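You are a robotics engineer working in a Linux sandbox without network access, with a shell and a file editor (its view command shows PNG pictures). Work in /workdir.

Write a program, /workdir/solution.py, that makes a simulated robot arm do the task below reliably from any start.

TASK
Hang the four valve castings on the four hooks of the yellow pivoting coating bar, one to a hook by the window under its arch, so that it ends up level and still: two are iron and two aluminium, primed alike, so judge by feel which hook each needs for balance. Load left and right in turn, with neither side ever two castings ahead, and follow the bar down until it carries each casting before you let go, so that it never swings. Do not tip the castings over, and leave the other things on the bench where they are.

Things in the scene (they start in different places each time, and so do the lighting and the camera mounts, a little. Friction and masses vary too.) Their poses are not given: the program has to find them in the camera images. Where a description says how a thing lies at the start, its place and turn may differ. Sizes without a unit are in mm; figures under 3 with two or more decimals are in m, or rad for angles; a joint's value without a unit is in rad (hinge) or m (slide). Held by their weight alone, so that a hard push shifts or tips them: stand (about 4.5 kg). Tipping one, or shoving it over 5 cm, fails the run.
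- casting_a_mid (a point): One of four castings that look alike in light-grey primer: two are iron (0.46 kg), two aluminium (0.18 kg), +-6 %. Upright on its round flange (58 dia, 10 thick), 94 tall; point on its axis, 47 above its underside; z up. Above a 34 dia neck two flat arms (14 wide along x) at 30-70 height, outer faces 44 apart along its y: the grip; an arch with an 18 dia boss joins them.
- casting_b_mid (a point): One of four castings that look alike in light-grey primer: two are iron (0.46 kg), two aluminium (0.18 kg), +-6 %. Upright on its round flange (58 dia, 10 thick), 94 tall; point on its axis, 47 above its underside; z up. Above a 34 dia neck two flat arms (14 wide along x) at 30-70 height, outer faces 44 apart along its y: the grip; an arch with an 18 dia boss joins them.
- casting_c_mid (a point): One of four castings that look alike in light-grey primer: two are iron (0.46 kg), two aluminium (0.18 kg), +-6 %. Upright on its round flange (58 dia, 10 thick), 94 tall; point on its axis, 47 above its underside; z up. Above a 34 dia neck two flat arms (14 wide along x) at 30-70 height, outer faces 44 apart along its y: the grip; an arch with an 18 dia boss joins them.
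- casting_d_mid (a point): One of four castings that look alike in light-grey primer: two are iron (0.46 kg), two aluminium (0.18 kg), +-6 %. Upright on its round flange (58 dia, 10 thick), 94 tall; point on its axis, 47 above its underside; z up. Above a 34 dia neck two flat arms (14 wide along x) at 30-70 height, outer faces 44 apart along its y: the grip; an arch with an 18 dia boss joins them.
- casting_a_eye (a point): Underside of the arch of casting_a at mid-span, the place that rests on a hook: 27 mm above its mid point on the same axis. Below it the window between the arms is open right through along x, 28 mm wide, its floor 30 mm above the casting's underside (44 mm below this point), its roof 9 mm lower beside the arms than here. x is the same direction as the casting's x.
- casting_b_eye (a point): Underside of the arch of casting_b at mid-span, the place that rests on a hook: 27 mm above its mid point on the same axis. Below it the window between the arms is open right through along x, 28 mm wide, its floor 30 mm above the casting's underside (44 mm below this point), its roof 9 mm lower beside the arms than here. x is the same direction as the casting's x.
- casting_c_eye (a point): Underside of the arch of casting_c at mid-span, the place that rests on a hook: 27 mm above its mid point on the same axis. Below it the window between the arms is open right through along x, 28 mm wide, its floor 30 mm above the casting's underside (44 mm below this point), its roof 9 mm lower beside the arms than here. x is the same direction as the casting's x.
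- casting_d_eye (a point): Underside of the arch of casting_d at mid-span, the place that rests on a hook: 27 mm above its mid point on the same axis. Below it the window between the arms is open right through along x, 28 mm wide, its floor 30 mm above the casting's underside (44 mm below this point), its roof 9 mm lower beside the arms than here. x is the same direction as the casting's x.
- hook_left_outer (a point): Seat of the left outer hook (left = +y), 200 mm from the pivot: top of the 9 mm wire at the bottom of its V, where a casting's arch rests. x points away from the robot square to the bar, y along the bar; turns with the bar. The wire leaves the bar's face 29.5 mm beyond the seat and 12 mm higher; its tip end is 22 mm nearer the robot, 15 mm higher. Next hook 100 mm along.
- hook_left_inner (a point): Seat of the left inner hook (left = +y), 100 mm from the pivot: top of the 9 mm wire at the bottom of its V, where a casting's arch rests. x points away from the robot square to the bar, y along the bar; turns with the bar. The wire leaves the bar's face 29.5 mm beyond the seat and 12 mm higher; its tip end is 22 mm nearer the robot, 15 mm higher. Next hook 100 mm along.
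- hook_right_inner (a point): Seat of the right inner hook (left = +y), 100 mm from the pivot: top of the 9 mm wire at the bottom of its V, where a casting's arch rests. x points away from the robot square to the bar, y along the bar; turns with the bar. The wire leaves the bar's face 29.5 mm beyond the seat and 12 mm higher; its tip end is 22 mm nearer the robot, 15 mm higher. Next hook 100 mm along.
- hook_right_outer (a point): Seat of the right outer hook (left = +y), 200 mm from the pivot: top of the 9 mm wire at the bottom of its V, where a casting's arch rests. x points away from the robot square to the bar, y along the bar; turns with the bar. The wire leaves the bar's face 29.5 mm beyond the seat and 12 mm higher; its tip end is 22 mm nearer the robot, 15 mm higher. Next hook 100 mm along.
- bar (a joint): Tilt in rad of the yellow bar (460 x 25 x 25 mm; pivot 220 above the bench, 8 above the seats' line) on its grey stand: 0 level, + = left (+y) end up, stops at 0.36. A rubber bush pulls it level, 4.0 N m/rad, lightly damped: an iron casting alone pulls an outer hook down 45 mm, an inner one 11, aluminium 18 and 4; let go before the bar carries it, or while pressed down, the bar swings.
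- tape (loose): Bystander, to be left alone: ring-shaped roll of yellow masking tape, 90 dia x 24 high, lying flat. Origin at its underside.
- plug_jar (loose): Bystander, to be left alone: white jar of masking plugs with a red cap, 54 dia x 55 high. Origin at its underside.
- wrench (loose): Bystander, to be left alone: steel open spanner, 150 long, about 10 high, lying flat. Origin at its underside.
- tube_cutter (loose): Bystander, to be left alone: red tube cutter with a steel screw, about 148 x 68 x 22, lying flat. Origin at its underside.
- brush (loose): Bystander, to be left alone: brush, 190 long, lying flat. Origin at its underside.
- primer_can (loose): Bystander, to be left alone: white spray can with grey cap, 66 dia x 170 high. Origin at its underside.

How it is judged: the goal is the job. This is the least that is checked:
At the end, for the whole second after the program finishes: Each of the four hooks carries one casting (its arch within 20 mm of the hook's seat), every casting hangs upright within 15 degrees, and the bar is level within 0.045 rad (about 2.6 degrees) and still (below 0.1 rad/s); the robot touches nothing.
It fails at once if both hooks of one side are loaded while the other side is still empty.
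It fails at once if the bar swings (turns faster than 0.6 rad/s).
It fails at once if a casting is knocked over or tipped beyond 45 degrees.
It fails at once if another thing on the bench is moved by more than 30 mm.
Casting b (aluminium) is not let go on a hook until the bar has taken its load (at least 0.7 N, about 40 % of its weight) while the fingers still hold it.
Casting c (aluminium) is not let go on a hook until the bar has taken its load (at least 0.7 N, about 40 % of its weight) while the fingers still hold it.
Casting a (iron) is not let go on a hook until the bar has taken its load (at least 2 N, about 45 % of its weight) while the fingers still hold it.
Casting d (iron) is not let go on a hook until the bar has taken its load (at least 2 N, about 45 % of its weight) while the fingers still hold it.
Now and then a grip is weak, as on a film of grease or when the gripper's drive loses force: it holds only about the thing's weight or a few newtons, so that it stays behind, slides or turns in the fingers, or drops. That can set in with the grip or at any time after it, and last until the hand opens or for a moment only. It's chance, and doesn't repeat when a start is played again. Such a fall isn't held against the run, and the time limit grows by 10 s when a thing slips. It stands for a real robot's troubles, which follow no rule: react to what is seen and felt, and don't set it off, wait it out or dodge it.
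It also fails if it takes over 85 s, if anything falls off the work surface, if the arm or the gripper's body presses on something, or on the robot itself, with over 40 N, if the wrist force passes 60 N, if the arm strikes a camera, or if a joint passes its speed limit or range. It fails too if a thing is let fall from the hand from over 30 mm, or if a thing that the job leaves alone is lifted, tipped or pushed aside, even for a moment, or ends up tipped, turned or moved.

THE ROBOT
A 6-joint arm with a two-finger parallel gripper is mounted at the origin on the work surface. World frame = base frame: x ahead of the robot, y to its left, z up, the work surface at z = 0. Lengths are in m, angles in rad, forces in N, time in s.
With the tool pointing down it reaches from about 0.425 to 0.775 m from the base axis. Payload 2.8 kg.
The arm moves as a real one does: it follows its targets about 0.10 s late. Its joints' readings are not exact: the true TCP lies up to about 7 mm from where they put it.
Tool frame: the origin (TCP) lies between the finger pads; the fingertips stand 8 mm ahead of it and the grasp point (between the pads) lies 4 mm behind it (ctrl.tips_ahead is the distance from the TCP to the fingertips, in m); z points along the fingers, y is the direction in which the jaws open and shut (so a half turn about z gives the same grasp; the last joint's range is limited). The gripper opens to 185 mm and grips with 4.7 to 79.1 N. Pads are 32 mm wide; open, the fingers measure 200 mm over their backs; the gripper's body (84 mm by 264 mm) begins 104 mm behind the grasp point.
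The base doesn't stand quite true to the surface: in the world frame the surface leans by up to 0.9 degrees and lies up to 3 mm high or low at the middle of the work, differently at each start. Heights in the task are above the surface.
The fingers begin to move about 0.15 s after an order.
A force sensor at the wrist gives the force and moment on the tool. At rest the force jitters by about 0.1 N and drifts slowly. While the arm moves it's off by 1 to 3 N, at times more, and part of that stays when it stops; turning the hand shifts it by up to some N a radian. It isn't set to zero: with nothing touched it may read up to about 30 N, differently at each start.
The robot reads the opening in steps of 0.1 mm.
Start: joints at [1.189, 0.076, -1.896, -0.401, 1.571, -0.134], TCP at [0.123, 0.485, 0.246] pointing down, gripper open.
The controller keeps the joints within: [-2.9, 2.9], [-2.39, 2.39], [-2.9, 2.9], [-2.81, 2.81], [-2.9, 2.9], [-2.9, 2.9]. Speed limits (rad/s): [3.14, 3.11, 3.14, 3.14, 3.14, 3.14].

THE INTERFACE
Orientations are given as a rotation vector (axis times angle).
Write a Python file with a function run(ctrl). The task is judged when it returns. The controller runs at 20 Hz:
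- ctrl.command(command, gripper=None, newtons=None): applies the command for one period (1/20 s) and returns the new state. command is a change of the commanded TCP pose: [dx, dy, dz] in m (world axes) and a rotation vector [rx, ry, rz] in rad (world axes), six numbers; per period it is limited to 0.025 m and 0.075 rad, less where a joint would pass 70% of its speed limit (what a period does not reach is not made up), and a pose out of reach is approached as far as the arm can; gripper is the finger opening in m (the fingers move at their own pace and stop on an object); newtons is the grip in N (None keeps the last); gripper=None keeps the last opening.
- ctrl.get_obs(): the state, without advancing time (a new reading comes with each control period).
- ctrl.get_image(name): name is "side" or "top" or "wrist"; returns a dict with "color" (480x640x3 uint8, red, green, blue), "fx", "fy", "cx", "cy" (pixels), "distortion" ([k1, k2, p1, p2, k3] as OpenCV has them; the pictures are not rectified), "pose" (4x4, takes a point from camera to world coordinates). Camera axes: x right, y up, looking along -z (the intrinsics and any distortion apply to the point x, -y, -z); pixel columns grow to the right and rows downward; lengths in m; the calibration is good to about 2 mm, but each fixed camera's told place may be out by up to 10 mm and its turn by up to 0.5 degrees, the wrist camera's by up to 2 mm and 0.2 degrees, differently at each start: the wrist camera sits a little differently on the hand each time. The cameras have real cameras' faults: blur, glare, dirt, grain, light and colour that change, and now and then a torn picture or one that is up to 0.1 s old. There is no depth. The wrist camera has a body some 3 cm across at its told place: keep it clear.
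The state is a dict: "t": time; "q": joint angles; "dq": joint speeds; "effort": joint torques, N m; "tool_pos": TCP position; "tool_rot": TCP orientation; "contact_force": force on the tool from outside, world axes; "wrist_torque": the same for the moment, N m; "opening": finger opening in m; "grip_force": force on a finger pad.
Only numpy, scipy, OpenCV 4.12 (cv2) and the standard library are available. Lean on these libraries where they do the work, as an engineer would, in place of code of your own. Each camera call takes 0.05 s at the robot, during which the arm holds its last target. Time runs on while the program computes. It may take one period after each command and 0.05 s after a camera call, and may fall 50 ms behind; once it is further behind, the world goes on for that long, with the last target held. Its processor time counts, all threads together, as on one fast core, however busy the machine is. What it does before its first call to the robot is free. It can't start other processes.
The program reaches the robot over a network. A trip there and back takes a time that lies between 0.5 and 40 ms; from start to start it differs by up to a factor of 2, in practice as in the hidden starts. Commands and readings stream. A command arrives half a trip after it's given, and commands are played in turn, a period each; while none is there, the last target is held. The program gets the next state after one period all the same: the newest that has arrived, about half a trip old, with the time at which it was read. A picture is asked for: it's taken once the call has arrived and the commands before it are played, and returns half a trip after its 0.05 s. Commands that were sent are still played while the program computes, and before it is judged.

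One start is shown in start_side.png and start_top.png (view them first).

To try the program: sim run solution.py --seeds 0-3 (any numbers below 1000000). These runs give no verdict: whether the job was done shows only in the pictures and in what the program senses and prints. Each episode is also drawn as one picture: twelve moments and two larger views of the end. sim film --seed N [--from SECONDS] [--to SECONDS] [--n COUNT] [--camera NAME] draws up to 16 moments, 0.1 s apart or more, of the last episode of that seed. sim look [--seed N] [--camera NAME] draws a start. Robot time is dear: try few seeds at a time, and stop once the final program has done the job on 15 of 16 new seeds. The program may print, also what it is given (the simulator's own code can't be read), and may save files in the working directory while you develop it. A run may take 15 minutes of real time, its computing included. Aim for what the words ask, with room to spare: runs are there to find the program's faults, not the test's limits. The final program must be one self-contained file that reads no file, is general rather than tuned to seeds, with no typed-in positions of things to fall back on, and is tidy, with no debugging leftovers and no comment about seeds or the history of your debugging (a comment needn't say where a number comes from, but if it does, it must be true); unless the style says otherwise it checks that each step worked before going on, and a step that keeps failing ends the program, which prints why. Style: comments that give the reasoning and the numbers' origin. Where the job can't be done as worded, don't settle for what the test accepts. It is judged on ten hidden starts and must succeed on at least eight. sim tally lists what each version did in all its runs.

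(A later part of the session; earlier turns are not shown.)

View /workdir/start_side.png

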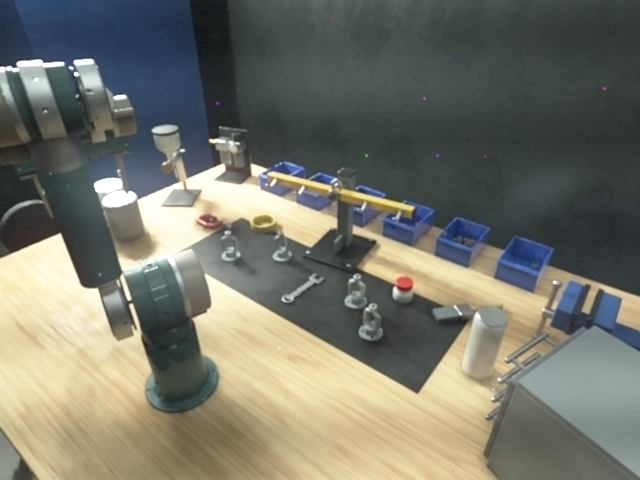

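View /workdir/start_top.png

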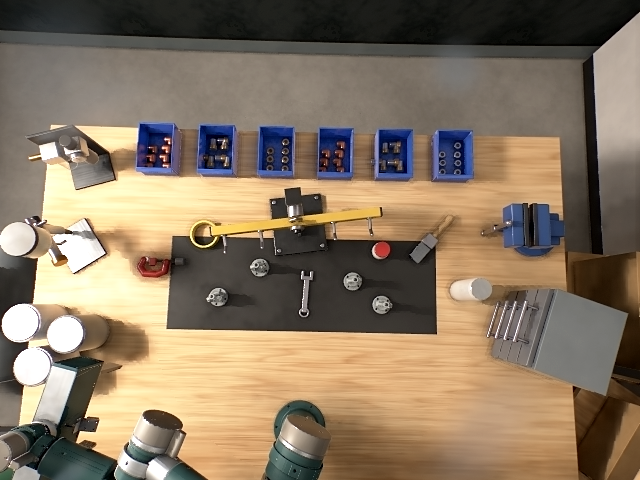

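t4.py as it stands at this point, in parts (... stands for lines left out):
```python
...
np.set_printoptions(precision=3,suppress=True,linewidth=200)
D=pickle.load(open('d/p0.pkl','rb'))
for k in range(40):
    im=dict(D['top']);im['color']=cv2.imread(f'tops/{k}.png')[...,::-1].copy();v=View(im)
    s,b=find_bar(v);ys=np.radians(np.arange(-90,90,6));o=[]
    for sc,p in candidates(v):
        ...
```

```bash
cd /workdir; cat > solution.py <<'E'
"""Hang four valve castings on the pivoting coating bar so that it ends level and still.

Plan
  1. Find the bar, the castings and the tall spray can: roughly in the fixed cameras, then by
     fitting their known shapes to two wrist pictures.
  2. Pick each casting by its two flat arms, leaning the hand back as far as is needed to keep it
     off the bar, and weigh it with the wrist sensor.
  3. Iron goes on the inner hooks, aluminium on the outer ones. Only mirror-image loads balance,
     and of the two such layouts this one bends the bush least and is least upset by the +-6 %
     spread of the masses (0.024 rad at worst, against the 0.045 allowed).
  4. Thread the window over the hook, sink until the hook carries the whole weight, then let go.

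Every close move is aimed with the wrist camera from a few centimetres away, so the arm's own
position error (up to 7 mm) is common to the look and the move and drops out.
Units are m, rad, N and s. Sizes come from the task description unless a comment says otherwise.
"""
import itertools
from dataclasses import dataclass, field

import cv2
import numpy as np
from scipy.optimize import least_squares
from scipy.spatial.transform import Rotation

cv2.setNumThreads(1)  # the time of all threads is charged, so more of them gain nothing

PERIOD = 0.05
TIME_LIMIT = 85.0
UP = np.array([0.0, 0.0, 1.0])

# Bar frame: origin at the pivot, x away from the robot, y to the left along the bar.
PIVOT_HEIGHT = 0.220
BAR_HALF = 0.0125
YELLOW_END = 0.229               # where the black end caps begin, measured in wrist pictures
SEAT_X, SEAT_Z = -0.042, -0.008  # half the bar + 29.5 mm in front of the pivot, 8 mm below it
INNER, OUTER = 0.100, 0.200
HOOKS = (OUTER, INNER, -INNER, -OUTER)
WIRE_RADIUS = 0.0045
# Centre line of a hook's wire: root, bend, centre of the rounded tip.
WIRE = np.array([(-0.0125, 0, -0.0005), (SEAT_X, 0, -0.0125), (-0.0595, 0, 0.0025)])
BUSH = 4.0                       # N m / rad

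EYE_HEIGHT = 0.074               # underside of the arch above the casting's underside
GRIP_WIDTH = 0.044
IRON, ALUMINIUM = 0.46 * 9.81, 0.18 * 9.81
CAN_RADIUS, CAN_HEIGHT = 0.033, 0.170

OPEN = 0.064       # 10 mm spare each side of a casting; the fingers still fit between two hooks
GRIP_FORCE = 45.0  # ten times an iron casting's weight
LIFT = 0.015       # weighing height: clear of the mat, and a harmless fall if the grip is weak
CARRY = 0.120      # a carried casting's underside passes 26 mm above the standing ones
STANDOFF = 0.072   # in front of a seat: two flange radii (58 mm) and room to pass a hung casting
# The hook reaches from 9 mm below its seat to 15 mm above, and the window is 44 mm high:
# with the arch 25 mm above the seat there are 10 mm to spare both above and below.
THREAD = 0.025
GOOD_MATCH = 0.5   # in trials castings scored 0.6 to 0.85 in wrist pictures, other things under 0.45


class Retry(Exception):
    """A step did not work, and the hand is empty again."""


class GiveUp(Exception):
    """The job cannot go on."""


class Slipped(Exception):
    """The casting moved in the fingers or left them."""


class Bumped(Exception):
    """A move met something it should not have."""


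def rot_x(a):
    return np.array([[1, 0, 0], [0, np.cos(a), -np.sin(a)], [0, np.sin(a), np.cos(a)]])


def rot_z(a):
    return np.array([[np.cos(a), -np.sin(a), 0], [np.sin(a), np.cos(a), 0], [0, 0, 1]])


def heading(yaw):
    return np.array([np.cos(yaw), np.sin(yaw), 0.0])


def on_bar(bar, local):
    """Bar frame to world. A bar pose is [x, y, z, yaw, tilt]."""
    return bar[:3] + np.asarray(local) @ (rot_z(bar[3]) @ rot_x(bar[4])).T


def tool_axes(pose):
    """Tool rotation for poses [x, y, z, yaw, lean]. Lean swings the hand back about the jaw axis,
    which leaves the pads flat on a casting's arms."""
    pose = np.asarray(pose)
    cy, sy, cl, sl = np.cos(pose[..., 3]), np.sin(pose[..., 3]), np.cos(pose[..., 4]), np.sin(pose[..., 4])
    return np.stack([np.stack([cy * cl, sy * cl, sl], -1),
                     np.stack([sy, -cy, 0 * cy], -1),
                     np.stack([cy * sl, sy * sl, -cl], -1)], -1)


def shifted(pose, offset):
    return pose + np.r_[offset, 0, 0]


# ------------------------------------------------------------------------------------ pictures

def sample(image, pixels):
    pixels = pixels.astype(np.float32)
    return cv2.remap(image, pixels[..., 0], pixels[..., 1], cv2.INTER_LINEAR, borderMode=cv2.BORDER_REPLICATE)


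def gradient(image, sigma):
    smooth = cv2.GaussianBlur(image, (0, 0), sigma)
    return cv2.merge([cv2.Sobel(smooth, cv2.CV_32F, 1, 0, scale=0.125), cv2.Sobel(smooth, cv2.CV_32F, 0, 1, scale=0.125)])


def edge_field(image, sigma=1.0, floor=5.0):
    """Gradient squashed to unit length above a floor (grey levels per pixel), so that a match
    depends on shape and hardly on lighting, while grain stays weak."""
    g = gradient(image, sigma)
    return g / np.sqrt(g[..., :1] ** 2 + g[..., 1:] ** 2 + floor ** 2)


def correlate(edges, template):
    """Agreement of edge directions, 1 being perfect."""
    return cv2.matchTemplate(edges, template, cv2.TM_CCORR) / np.hypot(template[..., 0], template[..., 1]).sum()


def vertex(before, at, after):
    """Offset of the peak of the parabola through three samples."""
    return np.clip(0.5 * (before - after) / np.minimum(before - 2 * at + after, -1e-9), -1, 1)


def grid(xs, ys, z):
    x, y = np.meshgrid(xs, ys, indexing="ij")
    return np.stack([x, y, np.full_like(x, z)], -1)


class View:
    """One picture with its camera model."""

    def __init__(self, image, wrist=False):
        self.rgb = image["color"].astype(np.float32)
        self.axes, self.origin = image["pose"][:3, :3], image["pose"][:3, 3]
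        self.k = np.array([[image["fx"], 0, image["cx"]], [0, image["fy"], image["cy"]], [0, 0, 1.0]])
        self.distortion = np.asarray(image["distortion"], float)
        self.grey = cv2.cvtColor(self.rgb, cv2.COLOR_RGB2GRAY)
        self.yellow = np.minimum(self.rgb[..., 0], self.rgb[..., 1]) - self.rgb[..., 2]
        self.edges = edge_field(self.grey)
        self.last_row = 345 if wrist else 470  # the gripper's body fills the wrist picture below this

    def project(self, points):
        c = (np.asarray(points) - self.origin) @ self.axes
        depth = np.maximum(-c[..., 2], 1e-3)
        x, y = c[..., 0] / depth, -c[..., 1] / depth
        k1, k2, p1, p2, k3 = self.distortion
        r2 = np.minimum(x * x + y * y, 2.5)  # far outside the picture the polynomial would fold back
        radial = 1 + r2 * (k1 + r2 * (k2 + r2 * k3))
        u = x * radial + 2 * p1 * x * y + p2 * (r2 + 2 * x * x)
        v = y * radial + 2 * p2 * x * y + p1 * (r2 + 2 * y * y)
        return np.stack([u * self.k[0, 0] + self.k[0, 2], v * self.k[1, 1] + self.k[1, 2]], -1)

    def ray(self, pixel):
        x, y = cv2.undistortPointsIter(np.reshape(pixel, (1, 1, 2)), self.k, self.distortion, None, None,
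                                       (cv2.TERM_CRITERIA_COUNT, 20, 0)).ravel()
        return self.axes @ [x, -y, -1.0]

    def shows(self, pixels):
        u, v = pixels[..., 0], pixels[..., 1]
        return (u > 10) & (u < 630) & (v > 8) & (v < self.last_row)


# ------------------------------------------------------------------------------------- the bar

def find_bar(top):
    """Rough pose: the strip of the bar's size and height that is yellower than both its flanks."""
    step = 0.004
    yellow = top.yellow / (top.rgb.max(-1) + 40)
    plan = grid(np.arange(0.3, 0.9, step), np.arange(-0.55, 0.55, step), PIVOT_HEIGHT + BAR_HALF)
    best, bar = 0.0, None
    for yaw in np.radians(np.arange(-30, 31, 2)):
        points = plan @ rot_z(yaw).T
        band = cv2.blur(sample(yellow, top.project(points)), (3, 5))
        ridge = band - np.maximum(np.roll(band, 7, 0), np.roll(band, -7, 0))
        # Clipped, so that length counts and a short, vivid thing such as the tape cannot win.
        score = cv2.blur(np.clip(ridge, -0.03, 0.15), (round(2 * YELLOW_END / step) | 1, 1), borderType=cv2.BORDER_CONSTANT)
        if score.max() > best:
            best = score.max()
            bar = np.r_[points[np.unravel_index(score.argmax(), score.shape)][:2], PIVOT_HEIGHT, yaw, 0.0]
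    return bar if best > 0.05 else None


def outline_marks(view, bar, reach):
    """Where the yellow ends, sought within `reach` pixels of the bar's expected outline.
    Returns bar-frame points, the pixels found, outward normals, and which marks are on the ends."""
    eye = (view.origin - bar[:3]) @ rot_z(bar[3]) @ rot_x(bar[4])
    ys = np.arange(0.035, 0.22, 0.008)  # the hub hides the middle
    rows = []
    for s in (-1, 1):
        z = -BAR_HALF if s * eye[0] > BAR_HALF else BAR_HALF  # a side face in view adds to the outline
        rows += [(s * BAR_HALF, y, z, 0, 1, 0, s, 0, 0) for y in np.r_[-ys, ys]]
        rows += [(x, s * YELLOW_END, BAR_HALF, 1, 0, 0, 0, s, 0) for x in np.linspace(-0.008, 0.008, 5)]
    points, along, outward = np.split(np.array(rows), 3, axis=1)
    px = view.project(on_bar(bar, points))
    tangent = view.project(on_bar(bar, points + 0.001 * along)) - px
    tangent /= np.linalg.norm(tangent, axis=1, keepdims=True)
    normal = tangent[:, ::-1] * [1, -1]
    normal *= np.sign(((view.project(on_bar(bar, points + 0.001 * outward)) - px) * normal).sum(1))[:, None]
    offsets = np.arange(-reach - 2, reach + 2.1, 0.5)
    lines = px[:, None] + normal[:, None] * offsets[:, None]
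    profile = np.mean([sample(view.yellow, lines + k * tangent[:, None]) for k in range(-2, 3)], 0)
    profile = cv2.GaussianBlur(profile, (9, 1), 2.0)
    drop = profile[:, :-6] - profile[:, 6:]
    i, j = np.arange(len(px)), drop[:, 1:-1].argmax(1) + 1
    found = px + normal * (offsets[j + 3] + 0.5 * vertex(drop[i, j - 1], drop[i, j], drop[i, j + 1]))[:, None]
    keep = (drop[i, j] > 10) & view.shows(px)
    return points[keep], found[keep], normal[keep], along[keep, 0] > 0


def wire_marks(view, bar, reach, hooks):
    """Sideways position of each straight piece of the free hooks: a pair of edges one wire apart.
    The sign of the edges is ignored, since bare steel may be lighter or darker than its background."""
    offsets = np.arange(-reach, reach + 0.1, 0.5)
    points, found, normals = [], [], []
    for y, (piece, start, stop) in itertools.product(hooks, ((0, 0.3, 0.9), (1, 0.1, 0.9))):
        local = WIRE[piece] + np.linspace(start, stop, 9)[:, None] * (WIRE[piece + 1] - WIRE[piece]) + [0, y, 0]
        world = on_bar(bar, local)
        px = view.project(world)
        length = np.linalg.norm(px[-1] - px[0])
        if length < 4 or not view.shows(px).all():
            continue
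        normal = (px[-1] - px[0])[::-1] * [1, -1] / length
        side = np.cross(world[-1] - world[0], world[4] - view.origin)
        half = abs((view.project(world[4] + WIRE_RADIUS * side / np.linalg.norm(side)) - px[4]) @ normal)
        score = sum(np.sqrt(np.abs(sample(view.edges, px[:, None] + normal * (offsets + s)[:, None]) @ normal).mean(0))
                    for s in (-half, half))
        j = score[1:-1].argmax() + 1
        if score[j] > 1.4:  # both edges at about half strength or better
            points.append(local[4])
            found.append(px[4] + normal * (offsets[j] + 0.5 * vertex(*score[j - 1:j + 2])))
            normals.append(normal)
    return np.reshape(points, (-1, 3)), np.reshape(found, (-1, 2)), np.reshape(normals, (-1, 2))


def fit_bar(views, prior, sigma, hooks, reaches):
    """Fit the bar's pose to wrist pictures, searching ever closer. None if they do not bear it out."""
    start, sigma = np.r_[prior, 0.0], np.r_[sigma, 1.0]  # sixth unknown: pixels by which bloom widens the bar
    x = start
    for reach in reaches:
        outlines = [outline_marks(v, x[:5], reach) for v in views]
        # Wires are too thin to be told from clutter until the outline has brought the pose close.
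        wires = [wire_marks(v, x[:5], reach, hooks if reach < 10 else ()) for v in views]

        def misses(x):
            def gap(view, points, found, normals):
                return ((view.project(on_bar(x[:5], points)) - found) * normals).sum(1)
            return (np.concatenate([gap(v, *m[:3]) + x[5] * ~m[3] for v, m in zip(views, outlines)]),
                    np.concatenate([gap(v, *m) for v, m in zip(views, wires)]))

        def residuals(x):
            outline, wire = misses(x)
            # Neighbouring outline marks share their errors, so each counts for less than a wire mark.
            return np.r_[0.4 * outline, wire, (x - start) / sigma]

        x = least_squares(residuals, x, loss="soft_l1" if reach > 10 else "cauchy", x_scale=sigma, max_nfev=12).x
    outline, wire = misses(x)
    ends = np.concatenate([m[3] for m in outlines])
    lengthwise = (np.abs(wire) < 2).sum() + (np.abs(outline[ends]) < 2).sum() / 3
    return x[:5] if (np.abs(outline) < 2).sum() >= 20 * len(views) and lengthwise >= 2 * len(views) else None


# -------------------------------------------------------------------------------- the castings

def ring(radius, z, x=0, y=0, n=20):
    a = np.arange(n) * 2 * np.pi / n
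    return np.c_[x + radius * np.cos(a), y + radius * np.sin(a), np.full(n, z)]


def slab(outline):
    return np.array([(x, y, z) for x in (-7, 7) for y, z in outline], float)


# Convex parts in mm, in painting order as seen from above, with a shade (background is 1). The bolt
# holes, the bore and the top of the arch were sized by laying this model over wrist pictures.
CASTING_PARTS = (
    [(np.r_[ring(29, 0), ring(29, 10)], 2)]
    + [(ring(3, 10, x, y, 10), 0) for x in (-16, 16) for y in (-16, 16)]
    + [(np.r_[ring(17, 10), ring(17, 30)], 2)]
    + [(slab([(14 * s, 26), (22 * s, 26), (22 * s, 70), (14 * s, 70)]), 2) for s in (-1, 1)]
    + [(slab([(14 * s, 65), (22 * s, 70), (5 * s, 82), (0, 74)]), 2) for s in (-1, 1)]
    + [(np.r_[ring(9, 78), ring(9, 94)], 2), (ring(5, 94, n=12), 0)])
CASTING_POINTS = np.vstack([part for part, _ in CASTING_PARTS]) / 1000
CASTING_SPLITS = np.cumsum([len(part) for part, _ in CASTING_PARTS])[:-1]
CASTING_MIDDLE = 0.04 * UP  # about the mean height of the matched edges


@dataclass
class Sighting:
    score: float
    yaw: float
    origin: np.ndarray  # camera position
    ray: np.ndarray     # from there through the casting's middle

    def foot(self, z):
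        """Centre of the casting's underside, if that lies at height z."""
        return self.origin + self.ray * (z + CASTING_MIDDLE[2] - self.origin[2]) / self.ray[2] - CASTING_MIDDLE


@dataclass(eq=False)
class Casting:
    foot: np.ndarray
    yaw: float
    sightings: list = field(default_factory=list)
    weight: float = None


def casting_template(pixels, size):
    fine = 3  # drawn three times too large and shrunk, for sub-pixel edges
    canvas = np.ones((size[1] * fine, size[0] * fine), np.uint8)
    corners = np.rint((pixels * fine + (fine - 1) / 2) * 8).astype(np.int32)
    for polygon, (_, shade) in zip(np.split(corners, CASTING_SPLITS), CASTING_PARTS):
        cv2.fillConvexPoly(canvas, cv2.convexHull(polygon), shade, cv2.LINE_8, 3)
    return gradient(cv2.resize(canvas.astype(np.float32), tuple(size), interpolation=cv2.INTER_AREA), 0.7)


def match_casting(view, foot, yaws, reach):
    """Best fit of an upright casting within `reach` pixels of where `foot` would put it."""
    middle = view.project(foot + CASTING_MIDDLE)
    if not view.shows(middle):
        return Sighting(0.0, yaws[0], view.origin, foot + CASTING_MIDDLE - view.origin)
    pixels = np.array([view.project(CASTING_POINTS @ rot_z(yaw).T + foot) for yaw in yaws])
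    corner = np.floor(pixels.min((0, 1))).astype(int) - 3
    size = np.ceil(pixels.max((0, 1))).astype(int) + 4 - corner
    window = cv2.warpAffine(view.edges, np.c_[np.eye(2), reach - corner], tuple(size + 2 * reach), flags=cv2.INTER_NEAREST)
    scores, shifts = [], []
    for px in pixels:
        m = correlate(window, casting_template(px - corner, size))
        _, score, _, (u, v) = cv2.minMaxLoc(m[1:-1, 1:-1])
        scores.append(score)
        shifts.append((u + 1 - reach + vertex(*m[v + 1, u:u + 3]), v + 1 - reach + vertex(*m[v:v + 3, u + 1])))
    j = int(np.argmax(scores))
    yaw = yaws[j] + (vertex(*scores[j - 1:j + 2]) * (yaws[1] - yaws[0]) if 0 < j < len(yaws) - 1 else 0)
    return Sighting(scores[j], yaw, view.origin, view.ray(middle + shifts[j]))


def triangulate(sightings, height):
    """Least-squares foot position. Rays are trusted to 1.5 mm and the given height to 4 mm."""
    a, b = np.outer(UP, UP) / 0.004 ** 2, UP * (height + CASTING_MIDDLE[2]) / 0.004 ** 2
    for s in sightings:
        across = (np.eye(3) - np.outer(s.ray, s.ray) / (s.ray @ s.ray)) / 0.0015 ** 2
        a, b = a + across, b + across @ s.origin
    return np.linalg.solve(a, b) - CASTING_MIDDLE


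def flange_candidates(view, height):
    """Light discs of a flange's size in a plan view of the bench within the arm's reach."""
    step, half = 0.003, 14
    plan = grid(np.arange(0.2, 0.72, step), np.arange(-0.56, 0.56, step), height + 0.008)
    px = view.project(plan)
    edges = edge_field(sample(view.grey, px), 0.8) * view.shows(px)[..., None]
    disc = np.hypot(*np.mgrid[-half:half + 1, -half:half + 1]) * step < 0.029
    score = correlate(edges, gradient(disc.astype(np.float32), 0.7))
    found = []
    for _ in range(7):
        _, best, _, (j, i) = cv2.minMaxLoc(score)
        found.append((best, np.r_[plan[i + half, j + half, :2], height]))
        cv2.circle(score, (j, i), 16, -1.0, -1)
    return found


def find_castings(top, views, height, count):
    """Up to `count` standing castings. Any camera may propose one; the wrist pictures decide."""
    proposals = sorted((c for v in [top, *views] for c in flange_candidates(v, height)), key=lambda c: -c[0])
    yaws = np.radians(np.arange(-90, 90, 10))
    tried, found = [], []
    for roundness, foot in proposals:
        if roundness < 0.45 or any(np.linalg.norm(foot - other) < 0.035 for other in tried):
            continue
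        tried.append(foot)
        seen = sorted((match_casting(v, foot, yaws, 16) for v in views), key=lambda s: -s.score)
        best = seen[0]
        if best.score > GOOD_MATCH:
            agree = [s for s in seen if s.score > GOOD_MATCH and np.linalg.norm(s.foot(height) - best.foot(height)) < 0.015]
            found.append((best.score + 0.3 * seen[-1].score, Casting(triangulate(agree, height), best.yaw, agree)))
    castings = []
    for _, casting in sorted(found, key=lambda f: -f[0]):
        if all(np.linalg.norm(casting.foot - other.foot) > 0.05 for other in castings):
            castings.append(casting)
    return castings[:count]


def find_can(views, height):
    """Foot of the spray can, the one bystander tall enough to meet the gripper's body: the place
    where the pictures best show the two sides and the rim of a cylinder of its size."""
    step = 0.007
    plan = grid(np.arange(0.25, 0.65, step), np.arange(-0.6, 0.6, step), height)
    total = 0
    for view in views:
        edges = edge_field(np.ascontiguousarray(view.rgb[..., 2]), 1.5, 2.0)  # white and wood differ most in blue
        sight = (plan - view.origin) * [1, 1, 0]
        side = np.cross(UP, sight / np.linalg.norm(sight, axis=-1, keepdims=True)) * CAN_RADIUS
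        chains = [[plan + s * side + z * UP for z in np.linspace(0, CAN_HEIGHT, 6)] for s in (-1, 1)]
        chains.append([plan + p for p in ring(CAN_RADIUS, CAN_HEIGHT, n=10)[np.arange(11) % 10]])
        strengths = []
        for chain in chains:
            px = view.project(np.array(chain))
            middle, t = (px[1:] + px[:-1]) / 2, px[1:] - px[:-1]
            g = np.array([sample(edges, m) for m in middle])
            across = (g[..., 0] * t[..., 1] - g[..., 1] * t[..., 0]) / (np.hypot(t[..., 0], t[..., 1]) + 1e-6)
            along = (g[..., 0] * t[..., 0] + g[..., 1] * t[..., 1]) / (np.hypot(t[..., 0], t[..., 1]) + 1e-6)
            strengths.append(np.maximum(((np.abs(across) - np.abs(along)) * view.shows(middle)).mean(0), 0))
        # The cameras disagree by a centimetre or so; widen each one's vote before adding them.
        score = np.cbrt(np.prod(np.array(strengths) + 0.05, 0))
        total = total + cv2.dilate(score, np.ones((3, 3), np.uint8))
    total = cv2.blur(total, (3, 3))
    return plan[np.unravel_index(total.argmax(), total.shape)]


# ------------------------------------------------------------------------- reach and clearance

def fold_margin(poses):
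    """How far (rad) the elbow and the wrist stay from folding into the arm over these poses.
    The link lengths are fitted to logged joint angles. In a trial the arm was free with the elbow
    folded by 2.65 rad and the wrist by 2.48, and touched itself not far beyond."""
    shoulder, upper, fore, link, hand, offset = 0.239, 0.366, 0.277, 0.212, 0.249, 0.067
    z = tool_axes(poses)[..., 2]
    w = poses[:, :3] - hand * z
    radius = np.hypot(w[:, 0], w[:, 1])
    base = np.arctan2(w[:, 1], w[:, 0]) - np.arcsin(offset / radius)
    pitch = np.arctan2(z[:, 0] * np.cos(base) + z[:, 1] * np.sin(base), -z[:, 2])
    r = np.sqrt(radius ** 2 - offset ** 2) - link * np.cos(pitch)
    h = w[:, 2] - shoulder - link * np.sin(pitch)
    elbow = np.arccos(np.clip((r * r + h * h - upper ** 2 - fore ** 2) / (2 * upper * fore), -1, 1))
    forearm = np.arctan2(r, h) + np.arctan2(upper * np.sin(elbow), fore + upper * np.cos(elbow))
    wrist = forearm + pitch - np.pi / 2
    return min(2.65 - elbow.max(), 2.40 - wrist.max())


# The hand as boxes in the tool frame (low corner, high corner): body, camera, wrist, open fingers.
# The body is made deeper at the back for the bracket that the side camera shows there.
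HAND = np.array([[(-0.042, -0.132, -0.215), (0.042, 0.132, -0.108)],
                 [(-0.065, -0.030, -0.150), (0.000, 0.030, -0.100)],
                 [(0.042, -0.010, -0.222), (0.098, 0.030, -0.182)],
                 [(-0.045, -0.045, -0.330), (0.045, 0.045, -0.215)],
                 [(-0.016, -0.040, -0.108), (0.016, 0.040, 0.008)]])


def column(foot, radius, heights):
    return [np.r_[foot + z * UP, radius] for z in heights]


def obstacles(bar, loaded, standing, can):
    """Everything tall as balls, rows of [x, y, z, radius]."""
    balls = [np.r_[on_bar(bar, (0, y, 0)), 0.017] for y in np.linspace(-0.22, 0.22, 23)]
    balls += [np.r_[on_bar(bar, (x, 0, z)), 0.02] for x, z in ((-0.018, 0), (0, 0.025), (0.03, 0))]  # nut, ring, hub
    for y in HOOKS:
        balls += [np.r_[on_bar(bar, p + [0, y, 0]), WIRE_RADIUS] for p in WIRE[1:]]
    feet = [on_bar(bar, (SEAT_X, y, SEAT_Z)) - EYE_HEIGHT * UP for y in loaded] + [c.foot for c in standing]
    for foot in feet:
        balls += column(foot, 0.023, (0.025, 0.05, 0.072)) + [np.r_[foot + p, 0.007] for p in ring(0.023, 0.005, n=8)]
    for z in (CAN_HEIGHT - 0.012, CAN_HEIGHT - 0.04):  # 10 mm too wide, for the error of its fix
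        balls += [np.r_[can + p, 0.012] for p in np.r_[ring(CAN_RADIUS - 0.002, z, n=12), [z * UP]]]
    return np.array(balls)


def clearance(poses, balls, grip_height):
    """Least gap between the obstacles and the hand, with a casting in it, over these poses."""
    balls = balls[np.linalg.norm(balls[:, :2] - poses[0, :2], axis=1) < 0.26]
    if not len(balls):
        return np.inf
    offset = balls[:, :3] - poses[:, None, :3]
    local = (offset @ tool_axes(poses))[:, :, None]
    outside = np.maximum(HAND[:, 0] - local, local - HAND[:, 1])
    gap = (np.linalg.norm(np.maximum(outside, 0), axis=-1) + np.minimum(outside.max(-1), 0)).min(-1)
    radial, z = np.hypot(offset[..., 0], offset[..., 1]), offset[..., 2] + grip_height
    for radius, low, high in ((0.029, 0, 0.010), (0.020, 0.010, 0.094)):
        gap = np.minimum(gap, np.hypot(np.maximum(radial - radius, 0), z - np.clip(z, low, high)))
    return (gap - balls[:, 3]).min()


@dataclass
class Grasp:
    height: float     # of the TCP above the casting's underside
    lean: float
    way_up: np.ndarray  # TCP offsets from the grasp to the carrying height; the way in is the reverse
    gap: float


def plan_grasp(casting, bar, balls):
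    """The deepest, most upright grasp whose way in and out is clear, or else the clearest one."""
    back = -heading(casting.yaw)  # along the jaws' gap, so the fingers can slide over the casting
    ahead = (bar[:3] - casting.foot) @ heading(bar[3])
    beside = abs((casting.foot - bar[:3]) @ heading(bar[3] + np.pi / 2)) > 0.3
    # The way out ends no nearer to the bar than the lane along which castings are carried.
    retreat = 0 if beside else np.clip((STANDOFF - SEAT_X - ahead) / max(np.cos(casting.yaw - bar[3]), 0.5), 0, 0.1)
    ways = [np.array([0 * UP, LIFT * UP, share * retreat * back + rise * UP, retreat * back + CARRY * UP])
            for share, rise in ((0.5, 0.07), (0, 0.07), (1, 0.03))[:3 if retreat else 1]]
    best, best_value = None, -np.inf
    for lean in np.radians([0, 7, 14, 20, 26, 32, -8]):
        stands = [np.r_[on_bar(bar, (SEAT_X - STANDOFF, y, SEAT_Z - 0.025)), bar[3], lean] for y in (INNER, -INNER)]
        for height, way in itertools.product((0.046, 0.056, 0.066), ways):
            steps = np.vstack([np.linspace(a, b, 3)[1:] for a, b in zip(way, way[1:])])
            poses = np.array([np.r_[casting.foot + height * UP + s, casting.yaw, lean] for s in [way[0], *steps]])
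            if fold_margin(np.vstack([poses, stands])) < 0:
                continue
            gap = clearance(poses, balls, height)
            # Gap counts up to 15 mm; a shallow grip and a steep lean are each worth a few mm of it.
            value = min(gap, 0.015) - 0.25 * (height - 0.046) - 0.004 * abs(lean)
            if value > best_value:
                best, best_value = Grasp(height, lean, way, gap), value
        if best and best.gap >= 0.015 and best.height == 0.046:
            break
    return best


# ------------------------------------------------------------------------------------- the arm

class Arm:
    """Smooth moves of the commanded pose [x, y, z, yaw, lean], and readings at rest."""

    def __init__(self, ctrl):
        self.ctrl = ctrl
        self.state = ctrl.get_obs()
        self.axes = Rotation.from_rotvec(self.state["tool_rot"]).as_matrix()
        x = self.axes[:, 0]
        self.pose = np.r_[self.state["tool_pos"], np.arctan2(x[1], x[0]), np.arcsin(x[2])]
        self.holding = False  # while set, every period checks that the casting is still there

    @property
    def force(self):
        return np.asarray(self.state["contact_force"])

    @property
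    def position(self):
        return np.asarray(self.state["tool_pos"])

    def step(self, pose=None, opening=None):
        pose = self.pose if pose is None else pose
        axes = tool_axes(pose)
        turn = Rotation.from_matrix(axes @ self.axes.T).as_rotvec()
        self.state = self.ctrl.command(np.r_[pose[:3] - self.pose[:3], turn], opening, GRIP_FORCE)
        self.pose, self.axes = pose, axes
        if self.holding and self.state["opening"] < GRIP_WIDTH - 0.003:
            raise Slipped("the fingers closed further")

    def move(self, poses, speeds, ramp=0.3, guard=None):
        """Follow a polyline, rounded off by a filter `ramp` seconds long. With `guard`, stop if the
        force changes by more than that."""
        points = np.vstack([self.pose, poses])
        legs = np.diff(points, axis=0)
        # At 0.9 rad/s and 0.35 m/s no joint nears the controller's clipping, which would lose motion.
        times = np.maximum(np.linalg.norm(legs[:, :3], axis=1) / speeds, np.hypot(legs[:, 3], legs[:, 4]) / 0.9)
        knots = np.r_[0, np.cumsum(times + 1e-6)]
        n = max(round(ramp / PERIOD), 1)
        clock = np.arange(2 - n, np.ceil(knots[-1] / PERIOD) + n) * PERIOD
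        kernel = np.hanning(n + 2)[1:-1]
        path = np.array([np.convolve(np.interp(clock, knots, p), kernel / kernel.sum(), "valid") for p in points.T]).T
        rest, strikes = self.force, 0
        for pose in path:
            self.step(pose)
            strikes = strikes + 1 if guard and np.linalg.norm(self.force - rest) > guard else 0
            if strikes == 2:  # a single reading may be a spike
                self.step(np.r_[self.position, self.pose[3:]])
                raise Bumped(f"felt {np.linalg.norm(self.force - rest):.1f} N")

    def settle(self):
        """Wait until the TCP has all but stopped for 0.1 s, the age a picture may have."""
        track = [self.position]
        for _ in range(20):
            self.step()
            track.append(self.position)
            if len(track) > 3 and np.linalg.norm(track[-1] - track[-3]) < 0.0005:
                break
        if np.linalg.norm(self.position - self.pose[:3]) > 0.008:
            self.resync()

    def resync(self):
        """The controller dropped part of a move; carry on from where the arm really is."""
        target = self.pose
        self.axes = Rotation.from_rotvec(self.state["tool_rot"]).as_matrix()
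        x = self.axes[:, 0]
        self.pose = np.r_[self.position, np.arctan2(x[1], x[0]), np.arcsin(x[2])]
        self.move([target], 0.1)
        for _ in range(6):
            self.step()

    def feel(self, periods=4):
        """Mean upward force on the tool."""
        readings = []
        for _ in range(periods):
            self.step()
            readings.append(self.force[2])
        return np.mean(readings)

    def fingers(self, opening):
        """Order an opening and wait until the fingers have stopped; they start 0.15 s late."""
        track = []
        for _ in range(30):
            self.step(opening=opening)
            track.append(self.state["opening"])
            if len(track) > 6 and abs(track[-1] - track[-3]) < 0.0006:
                break
        return track[-1]

    def look(self, camera="wrist"):
        return View(self.ctrl.get_image(camera), camera == "wrist")


# ------------------------------------------------------------------------------------- the job

class Job:
    def __init__(self, ctrl):
        self.arm = Arm(ctrl)
        self.level_bar = None  # the bar's pose with nothing on it
        self.can = None
        self.standing = []
        self.hung = {}         # hook's y on the bar -> weight on it, in the order of hanging
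        self.searches = 0

    def say(self, text):
        print(f"{self.arm.state['t']:5.1f} s  {text}")

    def bar(self, loads=None):
        """Where the bush lets the bar rest under these loads."""
        loads = self.hung if loads is None else loads
        return self.level_bar + [0, 0, 0, 0, -sum(y * weight for y, weight in loads.items()) / BUSH]

    def free_hooks(self):
        return [y for y in HOOKS if y not in self.hung]

    def bench(self):
        return self.level_bar[2] - PIVOT_HEIGHT

    # --- finding things

    def wrist_survey(self):
        """Two pictures from high above the bar's front, far enough apart to give heights. Each
        repeat shifts them, to get away from whatever glare or shadow spoilt the last pair."""
        arm = self.arm
        shift = 0.03 * (self.searches % 3)
        self.searches += 1
        spots = [np.r_[on_bar(self.level_bar, (-0.14 - shift, y, 0.07)), self.level_bar[3], 0]
                 for y in (0.16 + shift, -0.16 - shift)]
        views = []
        for spot in sorted(spots, key=lambda s: np.linalg.norm(s[:3] - arm.pose[:3])):
            arm.move([spot], 0.35, 0.4)
            arm.settle()
            views.append(arm.look())
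        return views

    def survey(self):
        for _ in range(3):
            top, side = self.arm.look("top"), self.arm.look("side")
            self.level_bar = find_bar(top)
            if self.level_bar is None:
                continue
            views = self.wrist_survey()
            # The top camera may be 2 cm out; the bench's height and lean are known much better.
            fitted = fit_bar(views, self.level_bar, [0.02, 0.02, 0.005, 0.05, 0.012], HOOKS, (24, 12, 6, 4))
            if fitted is not None:
                self.level_bar = fitted
                self.can = find_can([top, side, *views], self.bench())
                self.standing = find_castings(top, views, self.bench(), 4)
                self.arm.step(opening=OPEN)
                self.say(f"found the bar and {len(self.standing)} castings")
                return
            self.arm.move([np.r_[rot_z(0.6) @ self.arm.pose[:3], 0.6, 0]], 0.3)  # out of the top camera's way
        raise GiveUp("the bar cannot be found")

    def search_again(self):
        known = self.standing
        views = self.wrist_survey()
        self.standing = find_castings(self.arm.look("top"), views, self.bench(), 4 - len(self.hung))
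        for new, old in itertools.product(self.standing, known):
            if np.linalg.norm(new.foot - old.foot) < 0.02:
                new.weight = old.weight
        if not self.standing:
            raise Retry("no upright casting is in sight")

    def sight(self, casting, yaws, reach):
        """A fresh look at a casting, taken again if the picture is spoilt."""
        for _ in range(3):
            seen = match_casting(self.arm.look(), casting.foot, yaws, reach)
            if seen.score > 0.8 * GOOD_MATCH:
                return seen
        return None

    def sight_bar(self, view, loads):
        """The bar as seen from close by, if it is about where these loads should put it."""
        expected = self.bar(loads)
        bar = fit_bar([view], expected, [0.004, 0.004, 0.003, 0.01, 0.012], [y for y in HOOKS if y not in loads], (9, 4))
        if bar is None or np.linalg.norm(bar[:3] - expected[:3]) > 0.012 or abs(bar[4] - expected[4]) > 0.045:
            return None
        return bar

    # --- choosing

    def plan(self, casting, loaded):
        others = [c for c in self.standing if c is not casting]
        return plan_grasp(casting, self.bar(), obstacles(self.bar(), loaded, others, self.can))

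    def order(self):
        """Hung castings narrow the space in front of the bar, so take the most hemmed-in first."""
        def room(casting):
            grasp = self.plan(casting, HOOKS)
            return (min(grasp.gap, 0.015) - 0.01 * grasp.lean if grasp else -1,
                    np.linalg.norm(casting.foot[:2] - self.arm.pose[:2]))
        self.standing.sort(key=room)

    def hook_for(self, weight):
        """The hook for a casting of this weight on the side whose turn it is; None if it is taken."""
        distance = INNER if weight == IRON else OUTER
        if self.hung:
            side = -np.sign(list(self.hung)[-1])
        else:  # start away from the next casting, which then still has free space above it
            after = self.standing[min(1, len(self.standing) - 1)]
            side = -1 if (after.foot - self.level_bar[:3]) @ heading(self.level_bar[3] + np.pi / 2) > 0 else 1
        if side * distance not in self.hung:
            return side * distance
        if -side * distance in self.hung:
            return None
        # Swapping castings to keep strict turns costs about 6 s. If that time is not there, the other
        # side may go next, as long as the sides are even: it still never gets two ahead.
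        even = sum(np.sign(y) for y in self.hung) == 0
        if even and self.arm.state["t"] + 6 + 2 * 17 > TIME_LIMIT:
            return -side * distance
        return -side * distance if sum(np.sign(y) for y in self.hung) == side else None

    # --- picking

    def travel(self, target, speed):
        """Go to a pose at carrying height or above, rising first and sinking last."""
        start, level = self.arm.pose, max(self.arm.pose[2], target[2])
        via = (start + target) / 2
        via[2] = max(via[2], level - 0.03)
        self.arm.move([via, target], speed, 0.4)

    def pick(self, casting):
        """Grip a casting and lift it just clear. Returns the grasp and the casting's foot relative to
        the TCP, in axes that turn with the hand's yaw."""
        arm = self.arm
        grasp = self.plan(casting, self.hung)
        # The gripper's quoted size is a box round a slimmer shape, so a small overlap is still clear.
        if grasp is None or grasp.gap < -0.008:
            self.standing.append(self.standing.pop(self.standing.index(casting)))
            raise Retry("there is no room to grip the casting")

        def grip_pose():
            return np.r_[casting.foot + grasp.height * UP, casting.yaw, grasp.lean]

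        self.travel(shifted(grip_pose(), grasp.way_up[-1]), 0.35)
        arm.settle()
        seen = self.sight(casting, casting.yaw + np.radians(np.arange(-12, 13, 4)), 14)
        if seen is None:
            self.standing = []
            raise Retry("the casting is not where it was")
        casting.foot = seen.foot(triangulate(casting.sightings + [seen], self.bench())[2])
        casting.yaw = seen.yaw
        way = [shifted(grip_pose(), offset) for offset in grasp.way_up]
        try:
            arm.move(way[::-1], np.array([0.05, 0.2, 0.15, 0.06]), guard=8.0)
        except Bumped as bump:
            arm.move([p for p in way if p[2] > arm.pose[2] + 0.005] + way[-1:], 0.1)
            self.standing = []
            raise Retry(f"touched something on the way down ({bump})")
        arm.settle()
        empty = arm.feel(3)
        width = arm.fingers(0.0)
        try:
            if abs(width - GRIP_WIDTH) > 0.003:
                raise Slipped(f"the fingers stopped at {width * 1000:.0f} mm")
            arm.holding = True
            # The jaws have centred the casting, and it still stands at a known height: this look
            # gives its place in the hand, as seen by the camera that will also see the hook.
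            seen = self.sight(casting, [casting.yaw], 10)
            if seen is not None:
                casting.foot = seen.foot(casting.foot[2])
            held = (casting.foot - arm.position) @ rot_z(casting.yaw)
            arm.move([way[1]], 0.06, 0.2)
            arm.settle()
            weight = empty - arm.feel()
            self.check_hold(held)
            if not 0.5 * ALUMINIUM < weight < 1.5 * IRON:
                raise Slipped(f"it weighs {weight:.1f} N")
        except Slipped as slip:
            self.let_go(way)
            casting.sightings = casting.sightings[:2]
            raise Retry(f"the casting did not come up properly: {slip}")
        casting.weight = IRON if weight > (IRON + ALUMINIUM) / 2 else ALUMINIUM
        self.say(f"lifted {weight:.2f} N: {'iron' if casting.weight == IRON else 'aluminium'}")
        return way, held

    def check_hold(self, held, view=None):
        """Raise Slipped unless the camera shows the casting where it was gripped. The camera looks
        at it from the side as well as from above, so sliding down shows as a shift too."""
        arm = self.arm
        foot = arm.position + rot_z(arm.pose[3]) @ held
        for _ in range(3):
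            view = view or arm.look()
            seen = match_casting(view, foot, [arm.pose[3]], 14)
            error = np.linalg.norm(seen.foot(foot[2]) - foot)
            if seen.score > 0.25 and error < 0.002:
                return
            view = None
        raise Slipped(f"it has shifted in the picture by {error * 1000:.0f} mm (match {seen.score:.2f})")

    def let_go(self, way):
        """From just above its place, stand the casting down by feel, open, and leave upwards."""
        arm = self.arm
        arm.holding = False
        rest = arm.feel(2)
        while arm.pose[2] > way[0][2] + 0.0005 and arm.force[2] - rest < IRON + 1.5:
            arm.step(shifted(arm.pose, -0.0015 * UP))
        arm.settle()
        arm.fingers(OPEN)
        arm.move([p for p in way if p[2] > arm.pose[2] + 0.005] + way[-1:], 0.2)

    # --- hanging

    def hook_pose(self, bar, hook, held, lean, back, above):
        """Hand pose with the casting upright and its arch `back` in front of a seat and `above` it."""
        eye = on_bar(bar, (SEAT_X, hook, SEAT_Z)) - back * heading(bar[3]) + above * UP
        return np.r_[eye - EYE_HEIGHT * UP - rot_z(bar[3]) @ held, bar[3], lean]

    def bring(self, hook, way, held):
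        """Carry the casting to the front of its hook; returns the bar's pose as seen from there."""
        arm = self.arm
        front = self.hook_pose(self.bar(), hook, held, arm.pose[4], STANDOFF, THREAD)
        arm.move([way[2], way[3], front], np.array([0.15, 0.2, 0.3]), 0.4)
        arm.settle()
        for attempt in range(4):
            view = arm.look()
            self.check_hold(held, view)
            bar = self.sight_bar(view, self.hung)
            if bar is not None:
                return bar
            if attempt:  # not just one spoilt picture: try from a little further along
                arm.move([shifted(front, rot_z(front[3]) @ [0, 0.03 * (-1) ** attempt * np.sign(hook), 0.01])], 0.15)
                arm.settle()
        raise Bumped("the bar is not seen where it should be")

    def thread(self, bar, hook, held):
        arm = self.arm
        # The arch is 14 mm wide and the V is steeper towards the tip, so it sits 1 to 2 mm behind the bend.
        over = self.hook_pose(bar, hook, held, arm.pose[4], -0.001, THREAD)
        arm.move([shifted(over, -0.042 * heading(bar[3])), over], np.array([0.09, 0.05]), guard=3.5)
        arm.settle()

    def hand_over(self, hook, weight):
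        """Sink with the bar until it carries the whole casting, so that letting go changes nothing."""
        arm = self.arm
        stiffness = BUSH / hook ** 2
        free, start = arm.feel(5), arm.pose[2]
        droop = arm.position[2] - start
        lowest = start - THREAD - weight / stiffness - 0.012
        recent = []
        while True:
            # Brisk while the gap is surely open, then slow enough to turn the bar at under 0.16 rad/s.
            speed = 0.04 if start - arm.pose[2] < THREAD - 0.010 else min(0.16 * abs(hook), 0.025)
            arm.step(shifted(arm.pose, -speed * PERIOD * UP))
            # The arm trails its target: count the load that the travel still to come will add.
            load = arm.force[2] - free
            recent = recent[-2:] + [(load, arm.position[2] - droop)]
            loads, heights = np.mean(recent, 0)
            if loads > 0.3 * weight and loads + stiffness * (heights - arm.pose[2]) > weight - 0.1:
                break
            if arm.pose[2] < lowest:
                raise Bumped("the hook took no load")
        # 0.012 rad of misfit rings at about 0.2 rad/s, a third of what counts as a swing.
        tolerance = 0.012 * BUSH / abs(hook)
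        for _ in range(5):
            arm.settle()
            load = arm.feel() - free
            if abs(load - weight) < tolerance:
                return load
            arm.move([shifted(arm.pose, np.clip((load - weight) / stiffness, -0.005, 0.005) * UP)], 0.02, 0.1)
        raise Bumped(f"the hook's load stays at {load:.1f} N")

    def withdraw(self):
        arm = self.arm
        arm.holding = False
        arm.fingers(OPEN)
        arm.move([shifted(arm.pose, -STANDOFF * heading(arm.pose[3]))], 0.15)
        arm.settle()

    def confirm(self, hook, weight):
        """Book the hook as loaded if the bar leans as it then should."""
        loads = {**self.hung, hook: weight}
        for _ in range(3):
            view = self.arm.look()
            bar = self.sight_bar(view, loads)
            if bar is not None:
                self.hung = loads
                self.say(f"hung on the hook at {hook * 1000:+.0f} mm; bar at {bar[4] - self.level_bar[4]:+.3f} rad")
                return True
        return False

    def hang(self, casting, hook, way, held):
        arm = self.arm
        bar = self.bring(hook, way, held)
        self.thread(bar, hook, held)
        load = self.hand_over(hook, casting.weight)
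        self.say(f"the hook carries {load:.2f} N")
        self.withdraw()
        self.standing.remove(casting)
        if not self.confirm(hook, casting.weight):
            self.standing = []
            raise Retry("the bar does not lean as it should")

    def next_casting(self):
        if not self.standing:
            self.search_again()
        usable = [c for c in self.standing if c.weight is None or self.hook_for(c.weight) is not None]
        casting = (usable or self.standing)[0]
        way, held = self.pick(casting)
        hook = self.hook_for(casting.weight)
        if hook is None:
            self.let_go(way)
            raise Retry("this side needs the other metal")
        self.hang(casting, hook, way, held)

    def run(self):
        self.survey()
        self.order()
        failures = 0
        while len(self.hung) < 4:
            try:
                self.next_casting()
                failures = 0
            except Retry as reason:
                self.say(f"again: {reason}")
                failures += 1
                if failures > 4:
                    raise GiveUp(str(reason))


def run(ctrl):
    job = Job(ctrl)
    try:
        job.run()
    except GiveUp as reason:
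        job.say(f"stopped with {len(job.hung)} of 4 hung: {reason}")
E
cat > t6.py <<'E'
from solution import *
import pickle,time
np.set_printoptions(precision=3,suppress=True,linewidth=200)
D=pickle.load(open('d/p0.pkl','rb'));L,I=pickle.load(open('d/p1.pkl','rb'))
T=time.time;t=T();top=View(D['top']);side=View(D['side']);V=[View(I[k],1) for k in (4,6)];print(T()-t)
t=T();b=find_bar(top);print(b,T()-t)
t=T();b=fit_bar(V,b,[0.02, 0.02, 0.005, 0.05, 0.012], HOOKS, (24, 12, 6, 4));print(b,T()-t)
t=T();print(find_can([top,side,*V],0),T()-t);print([find_can([v],0) for v in (top,side,*V)])
t=T();C=find_castings(top,V,0,8);print(T()-t,[(c.foot,c.yaw,[s.score for s in c.sightings]) for c in C])
out=[]
for k in range(40):
    im=dict(D['top']);im['color']=cv2.imread(f'tops/{k}.png')[...,::-1].copy();v=View(im)
    b=find_bar(v);can=find_can([v],0);cs=[]
    for sc,p in flange_candidates(v,0):
        s=match_casting(v,p,np.radians(np.arange(-45,45,5)),3)
        if abs(p[1])<.39 and s.score>.5 and p[0]<.54: cs.append((s.score,Casting(s.foot(0),s.yaw)))
    cs=[c for s,c in sorted(cs,key=lambda x:-x[0])[:4]];o=[];t=T()
    for c in cs:
        g=[plan_grasp(c,b,obstacles(b,l,[x for x in cs if x is not c],can)) for l in ((),HOOKS)]
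        o.append('/'.join('%3.0f l%2.0f h%2.0f'%(min(x.gap,.099)*1e3,np.degrees(x.lean),x.height*1e3) if x else 'None' for x in g))
    print(k,can[:2],' | '.join(o),'%.2f'%(T()-t))
E
python3 t6.py
```

```text
0.0328211784362793
[ 0.615 -0.089  0.22  -0.07   0.   ] 0.046395301818847656
[ 0.605 -0.087  0.22  -0.049  0.007] 0.034684181213378906
[ 0.404 -0.467  0.   ] 0.0673990249633789
[array([ 0.404, -0.467,  0.   ]), array([ 0.376, -0.474,  0.   ]), array([ 0.39 , -0.474,  0.   ]), array([0.572, 0.177, 0.   ])]
0.3581995964050293 [(array([ 0.446, -0.219,  0.001]), np.float64(0.24942707833259947), [0.8004921674728394, 0.7825002670288086]), (array([ 0.392, -0.132,  0.002]), np.float64(0.5051837734829504), [0.808558464050293, 0.7469547390937805]), (array([ 0.44 ,  0.091, -0.   ]), np.float64(0.2668968457029549), [0.7875205874443054])]
0 [ 0.404 -0.467]  40 l 0 h46/ 40 l 0 h46 |  38 l 7 h46/ 36 l 7 h46 |  23 l 7 h46/ 23 l 7 h46 |  93 l 0 h46/ 93 l 0 h46 0.02
1 [0.481 0.436]  29 l 0 h46/ 24 l 0 h46 |  22 l 7 h46/ 22 l 7 h46 |  17 l32 h66/ 17 l32 h66 |  99 l 0 h46/ 99 l 0 h46 0.02
2 [ 0.46  -0.453]  22 l14 h46/ 22 l14 h46 |  20 l 7 h46/ 20 l 7 h46 |  19 l 7 h46/ 15 l 7 h46 |  91 l 0 h46/ 91 l 0 h46 0.02
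3 [ 0.432 -0.516]  22 l 0 h46/ 22 l 0 h46 |  -3 l-8 h46/ -3 l-8 h46 |   3 l-8 h46/  3 l-8 h46 | -14 l-8 h46/-29 l 0 h46 0.06
4 [ 0.418 -0.488]  20 l20 h46/ 16 l26 h46 |  56 l 0 h46/ 55 l 0 h46 |  17 l14 h46/ 16 l14 h46 0.04
5 [ 0.411 -0.495]  37 l 0 h46/ 37 l 0 h46 |  37 l 0 h46/ 37 l 0 h46 |  21 l14 h46/ 19 l14 h46 |  23 l26 h46/  8 l26 h46 0.04
6 [ 0.369 -0.453]  40 l 0 h46/ 40 l 0 h46 |  61 l 0 h46/ 53 l 0 h46 |  50 l 0 h46/ 45 l 0 h46 |  15 l 0 h46/ 15 l 0 h46 0.01
7 [ 0.481 -0.474]  30 l14 h46/ 20 l14 h46 |  42 l 0 h46/ 42 l 0 h46 |  19 l 7 h46/ 19 l 7 h46 |  25 l 0 h46/ 26 l 7 h46 0.02
8 [ 0.453 -0.453]  21 l 0 h46/ 21 l 0 h46 |  29 l 0 h46/ 29 l 0 h46 |  21 l 0 h46/ 21 l 0 h46 |  21 l 7 h46/ 21 l 7 h46 0.01
9 [ 0.446 -0.481]  43 l 0 h46/ 43 l 0 h46 |  17 l20 h46/ 22 l26 h46 |  46 l 0 h46/ 35 l 0 h46 |  99 l 0 h46/ 97 l 0 h46 0.02
10 [ 0.509 -0.46 ]  66 l 0 h46/ 66 l 0 h46 |  17 l 0 h46/ 17 l 0 h46 |  18 l 0 h46/ 18 l 0 h46 |  17 l26 h46/  9 l32 h56 0.04
11 [ 0.404 -0.537]  26 l20 h46/ 20 l20 h46 |  35 l 0 h46/ 35 l 0 h46 |  23 l 7 h46/ 23 l 7 h46 0.01
12 [ 0.446 -0.446]  37 l 7 h46/ 37 l 7 h46 |  22 l 0 h46/ 22 l 0 h46 |  32 l 0 h46/ 25 l 0 h46 |  26 l 7 h46/ 26 l 7 h46 0.02
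13 [ 0.495 -0.502]  28 l 0 h46/ 28 l 0 h46 |  45 l 0 h46/ 40 l 0 h46 |  22 l 0 h46/ 16 l 0 h46 0.01
14 [ 0.453 -0.46 ]  14 l32 h66/ 14 l32 h66 |   0 l 0 h46/  1 l26 h66 |  17 l20 h46/ 11 l26 h46 |  55 l 0 h46/ 49 l 0 h46 0.05
15 [ 0.453 -0.516]  45 l 0 h46/ 45 l 0 h46 |  30 l 7 h46/ 30 l 7 h46 |  22 l 7 h46/ 18 l 7 h46 |  86 l 0 h46/ 78 l 0 h46 0.02
16 [ 0.467 -0.516]   4 l 0 h66/  4 l 0 h66 |  28 l 0 h46/ 28 l 0 h46 |  30 l 0 h46/ 30 l 0 h46 |  21 l 7 h46/ 21 l 7 h46 0.02
17 [ 0.418 -0.474]  27 l14 h46/ 24 l14 h46 |  17 l14 h46/ 13 l14 h46 |  33 l 0 h46/ 32 l 0 h46 |  99 l 0 h46/ 93 l 0 h46 0.04
18 [ 0.474 -0.488]  27 l 0 h46/ 22 l 0 h46 |  26 l 0 h46/ 20 l 0 h46 |  19 l 7 h46/ 16 l 7 h46 0.01
19 [ 0.425 -0.502]  15 l 0 h46/ 15 l 0 h46 |  15 l14 h46/ 17 l20 h46 |  63 l 0 h46/ 63 l 0 h46 |  15 l 7 h46/ 15 l 7 h46 0.04
20 [ 0.453 -0.481]  27 l 0 h46/ 27 l 0 h46 |   4 l 0 h66/  4 l 0 h66 |  35 l 0 h46/ 35 l 0 h46 0.02
21 [ 0.46 -0.11]  12 l 7 h66/ 12 l 7 h66 | -24 l 0 h46/-24 l 0 h46 |  13 l 7 h46/ 13 l 7 h46 |  -9 l14 h66/-16 l14 h46 0.08
22 [ 0.481 -0.509]  68 l 0 h46/ 68 l 0 h46 |  57 l 0 h46/ 57 l 0 h46 |  24 l 7 h46/ 24 l 7 h46 |  54 l 0 h46/ 47 l 0 h46 0.01
23 [ 0.474 -0.516]  54 l 0 h46/ 54 l 0 h46 |  16 l 0 h66/ 15 l 0 h66 |  24 l 7 h46/ 16 l 7 h46 0.02
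24 [ 0.376 -0.502]  29 l 0 h46/ 29 l 0 h46 |  21 l 0 h46/ 21 l 0 h46 |  35 l 0 h46/ 26 l 0 h46 |  42 l 0 h46/ 35 l 0 h46 0.01
25 [ 0.46  -0.446]  26 l 7 h46/ 25 l 7 h46 |  36 l14 h46/ 36 l14 h46 |  22 l 7 h46/ 22 l 7 h46 |  16 l 7 h46/ 16 l 7 h46 0.02
26 [ 0.439 -0.46 ]  26 l 0 h46/ 26 l 0 h46 |  19 l14 h46/ 18 l14 h46 |  24 l 7 h46/ 24 l 7 h46 0.03
27 [ 0.509 -0.467]  18 l26 h46/ 25 l32 h46 |  16 l 7 h46/ 24 l14 h46 |  17 l20 h46/ 17 l20 h46 |  45 l 0 h46/ 45 l 0 h46 0.04
28 [ 0.397 -0.523]  29 l14 h46/ 29 l14 h46 |  69 l 0 h46/ 69 l 0 h46 |  19 l20 h46/ 16 l20 h46 |  24 l 7 h46/ 19 l 7 h46 0.02
29 [ 0.46  -0.495]  16 l20 h46/ 15 l26 h46 |  19 l20 h46/ 19 l20 h46 |  57 l 0 h46/ 54 l 0 h46 |  37 l 0 h46/ 37 l 0 h46 0.04
30 [ 0.439 -0.453]  14 l32 h66/ 14 l32 h66 |  18 l 7 h46/ 27 l14 h46 |  26 l 0 h46/ 16 l 0 h46 |  18 l32 h46/ 15 l32 h46 0.03
31 [ 0.453 -0.46 ]  21 l 7 h46/ 20 l14 h46 |  19 l 0 h46/ 19 l 0 h46 |  40 l 0 h46/ 39 l 0 h46 |  95 l 0 h46/ 93 l 0 h46 0.02
32 [ 0.474 -0.537]  19 l14 h46/ 21 l20 h46 |  77 l 0 h46/ 77 l 0 h46 |  27 l14 h46/ 27 l14 h46 0.03
33 [ 0.383 -0.488]  14 l-8 h66/ 14 l-8 h66 |  56 l 0 h46/ 56 l 0 h46 |  27 l 0 h46/ 27 l 0 h46 |  46 l 0 h46/ 39 l 0 h46 0.02
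34 [ 0.474 -0.481]  20 l 7 h46/ 17 l 7 h46 |   4 l 0 h66/  4 l 0 h66 |  16 l20 h46/ 22 l26 h46 |  18 l 0 h46/ 15 l14 h46 0.03
35 [ 0.39  -0.523]  94 l 0 h46/ 94 l 0 h46 |  23 l20 h46/ 19 l20 h46 |  26 l 0 h46/ 20 l 0 h46 |  56 l 0 h46/ 54 l 0 h46 0.02
36 [ 0.446 -0.467]  41 l 0 h46/ 41 l 0 h46 |  19 l 0 h46/ 15 l 0 h46 |  22 l20 h46/ 13 l20 h46 |  -3 l26 h46/-27 l26 h46 0.06
37 [ 0.418 -0.544]  17 l14 h46/ 21 l20 h46 |  57 l 0 h46/ 57 l 0 h46 |  15 l 0 h46/ 15 l 0 h46 |  27 l 0 h46/ 27 l 0 h46 0.03
38 [ 0.439 -0.495]  24 l 7 h46/ 23 l 7 h46 |   7 l32 h66/  7 l32 h66 |  32 l 0 h46/ 29 l 0 h46 |  15 l 0 h46/ 15 l 0 h46 0.02
39 [ 0.418 -0.502] -25 l 7 h46/-25 l 7 h46 |  20 l 0 h46/ 20 l 0 h46 |  10 l-8 h46/ 10 l-8 h46 0.05
/workdir/solution.py:430: RuntimeWarning: invalid value encountered in arcsin
  base = np.arctan2(w[:, 1], w[:, 0]) - np.arcsin(offset / radius)
/workdir/solution.py:432: RuntimeWarning: invalid value encountered in sqrt
  r = np.sqrt(radius ** 2 - offset ** 2) - link * np.cos(pitch)
```

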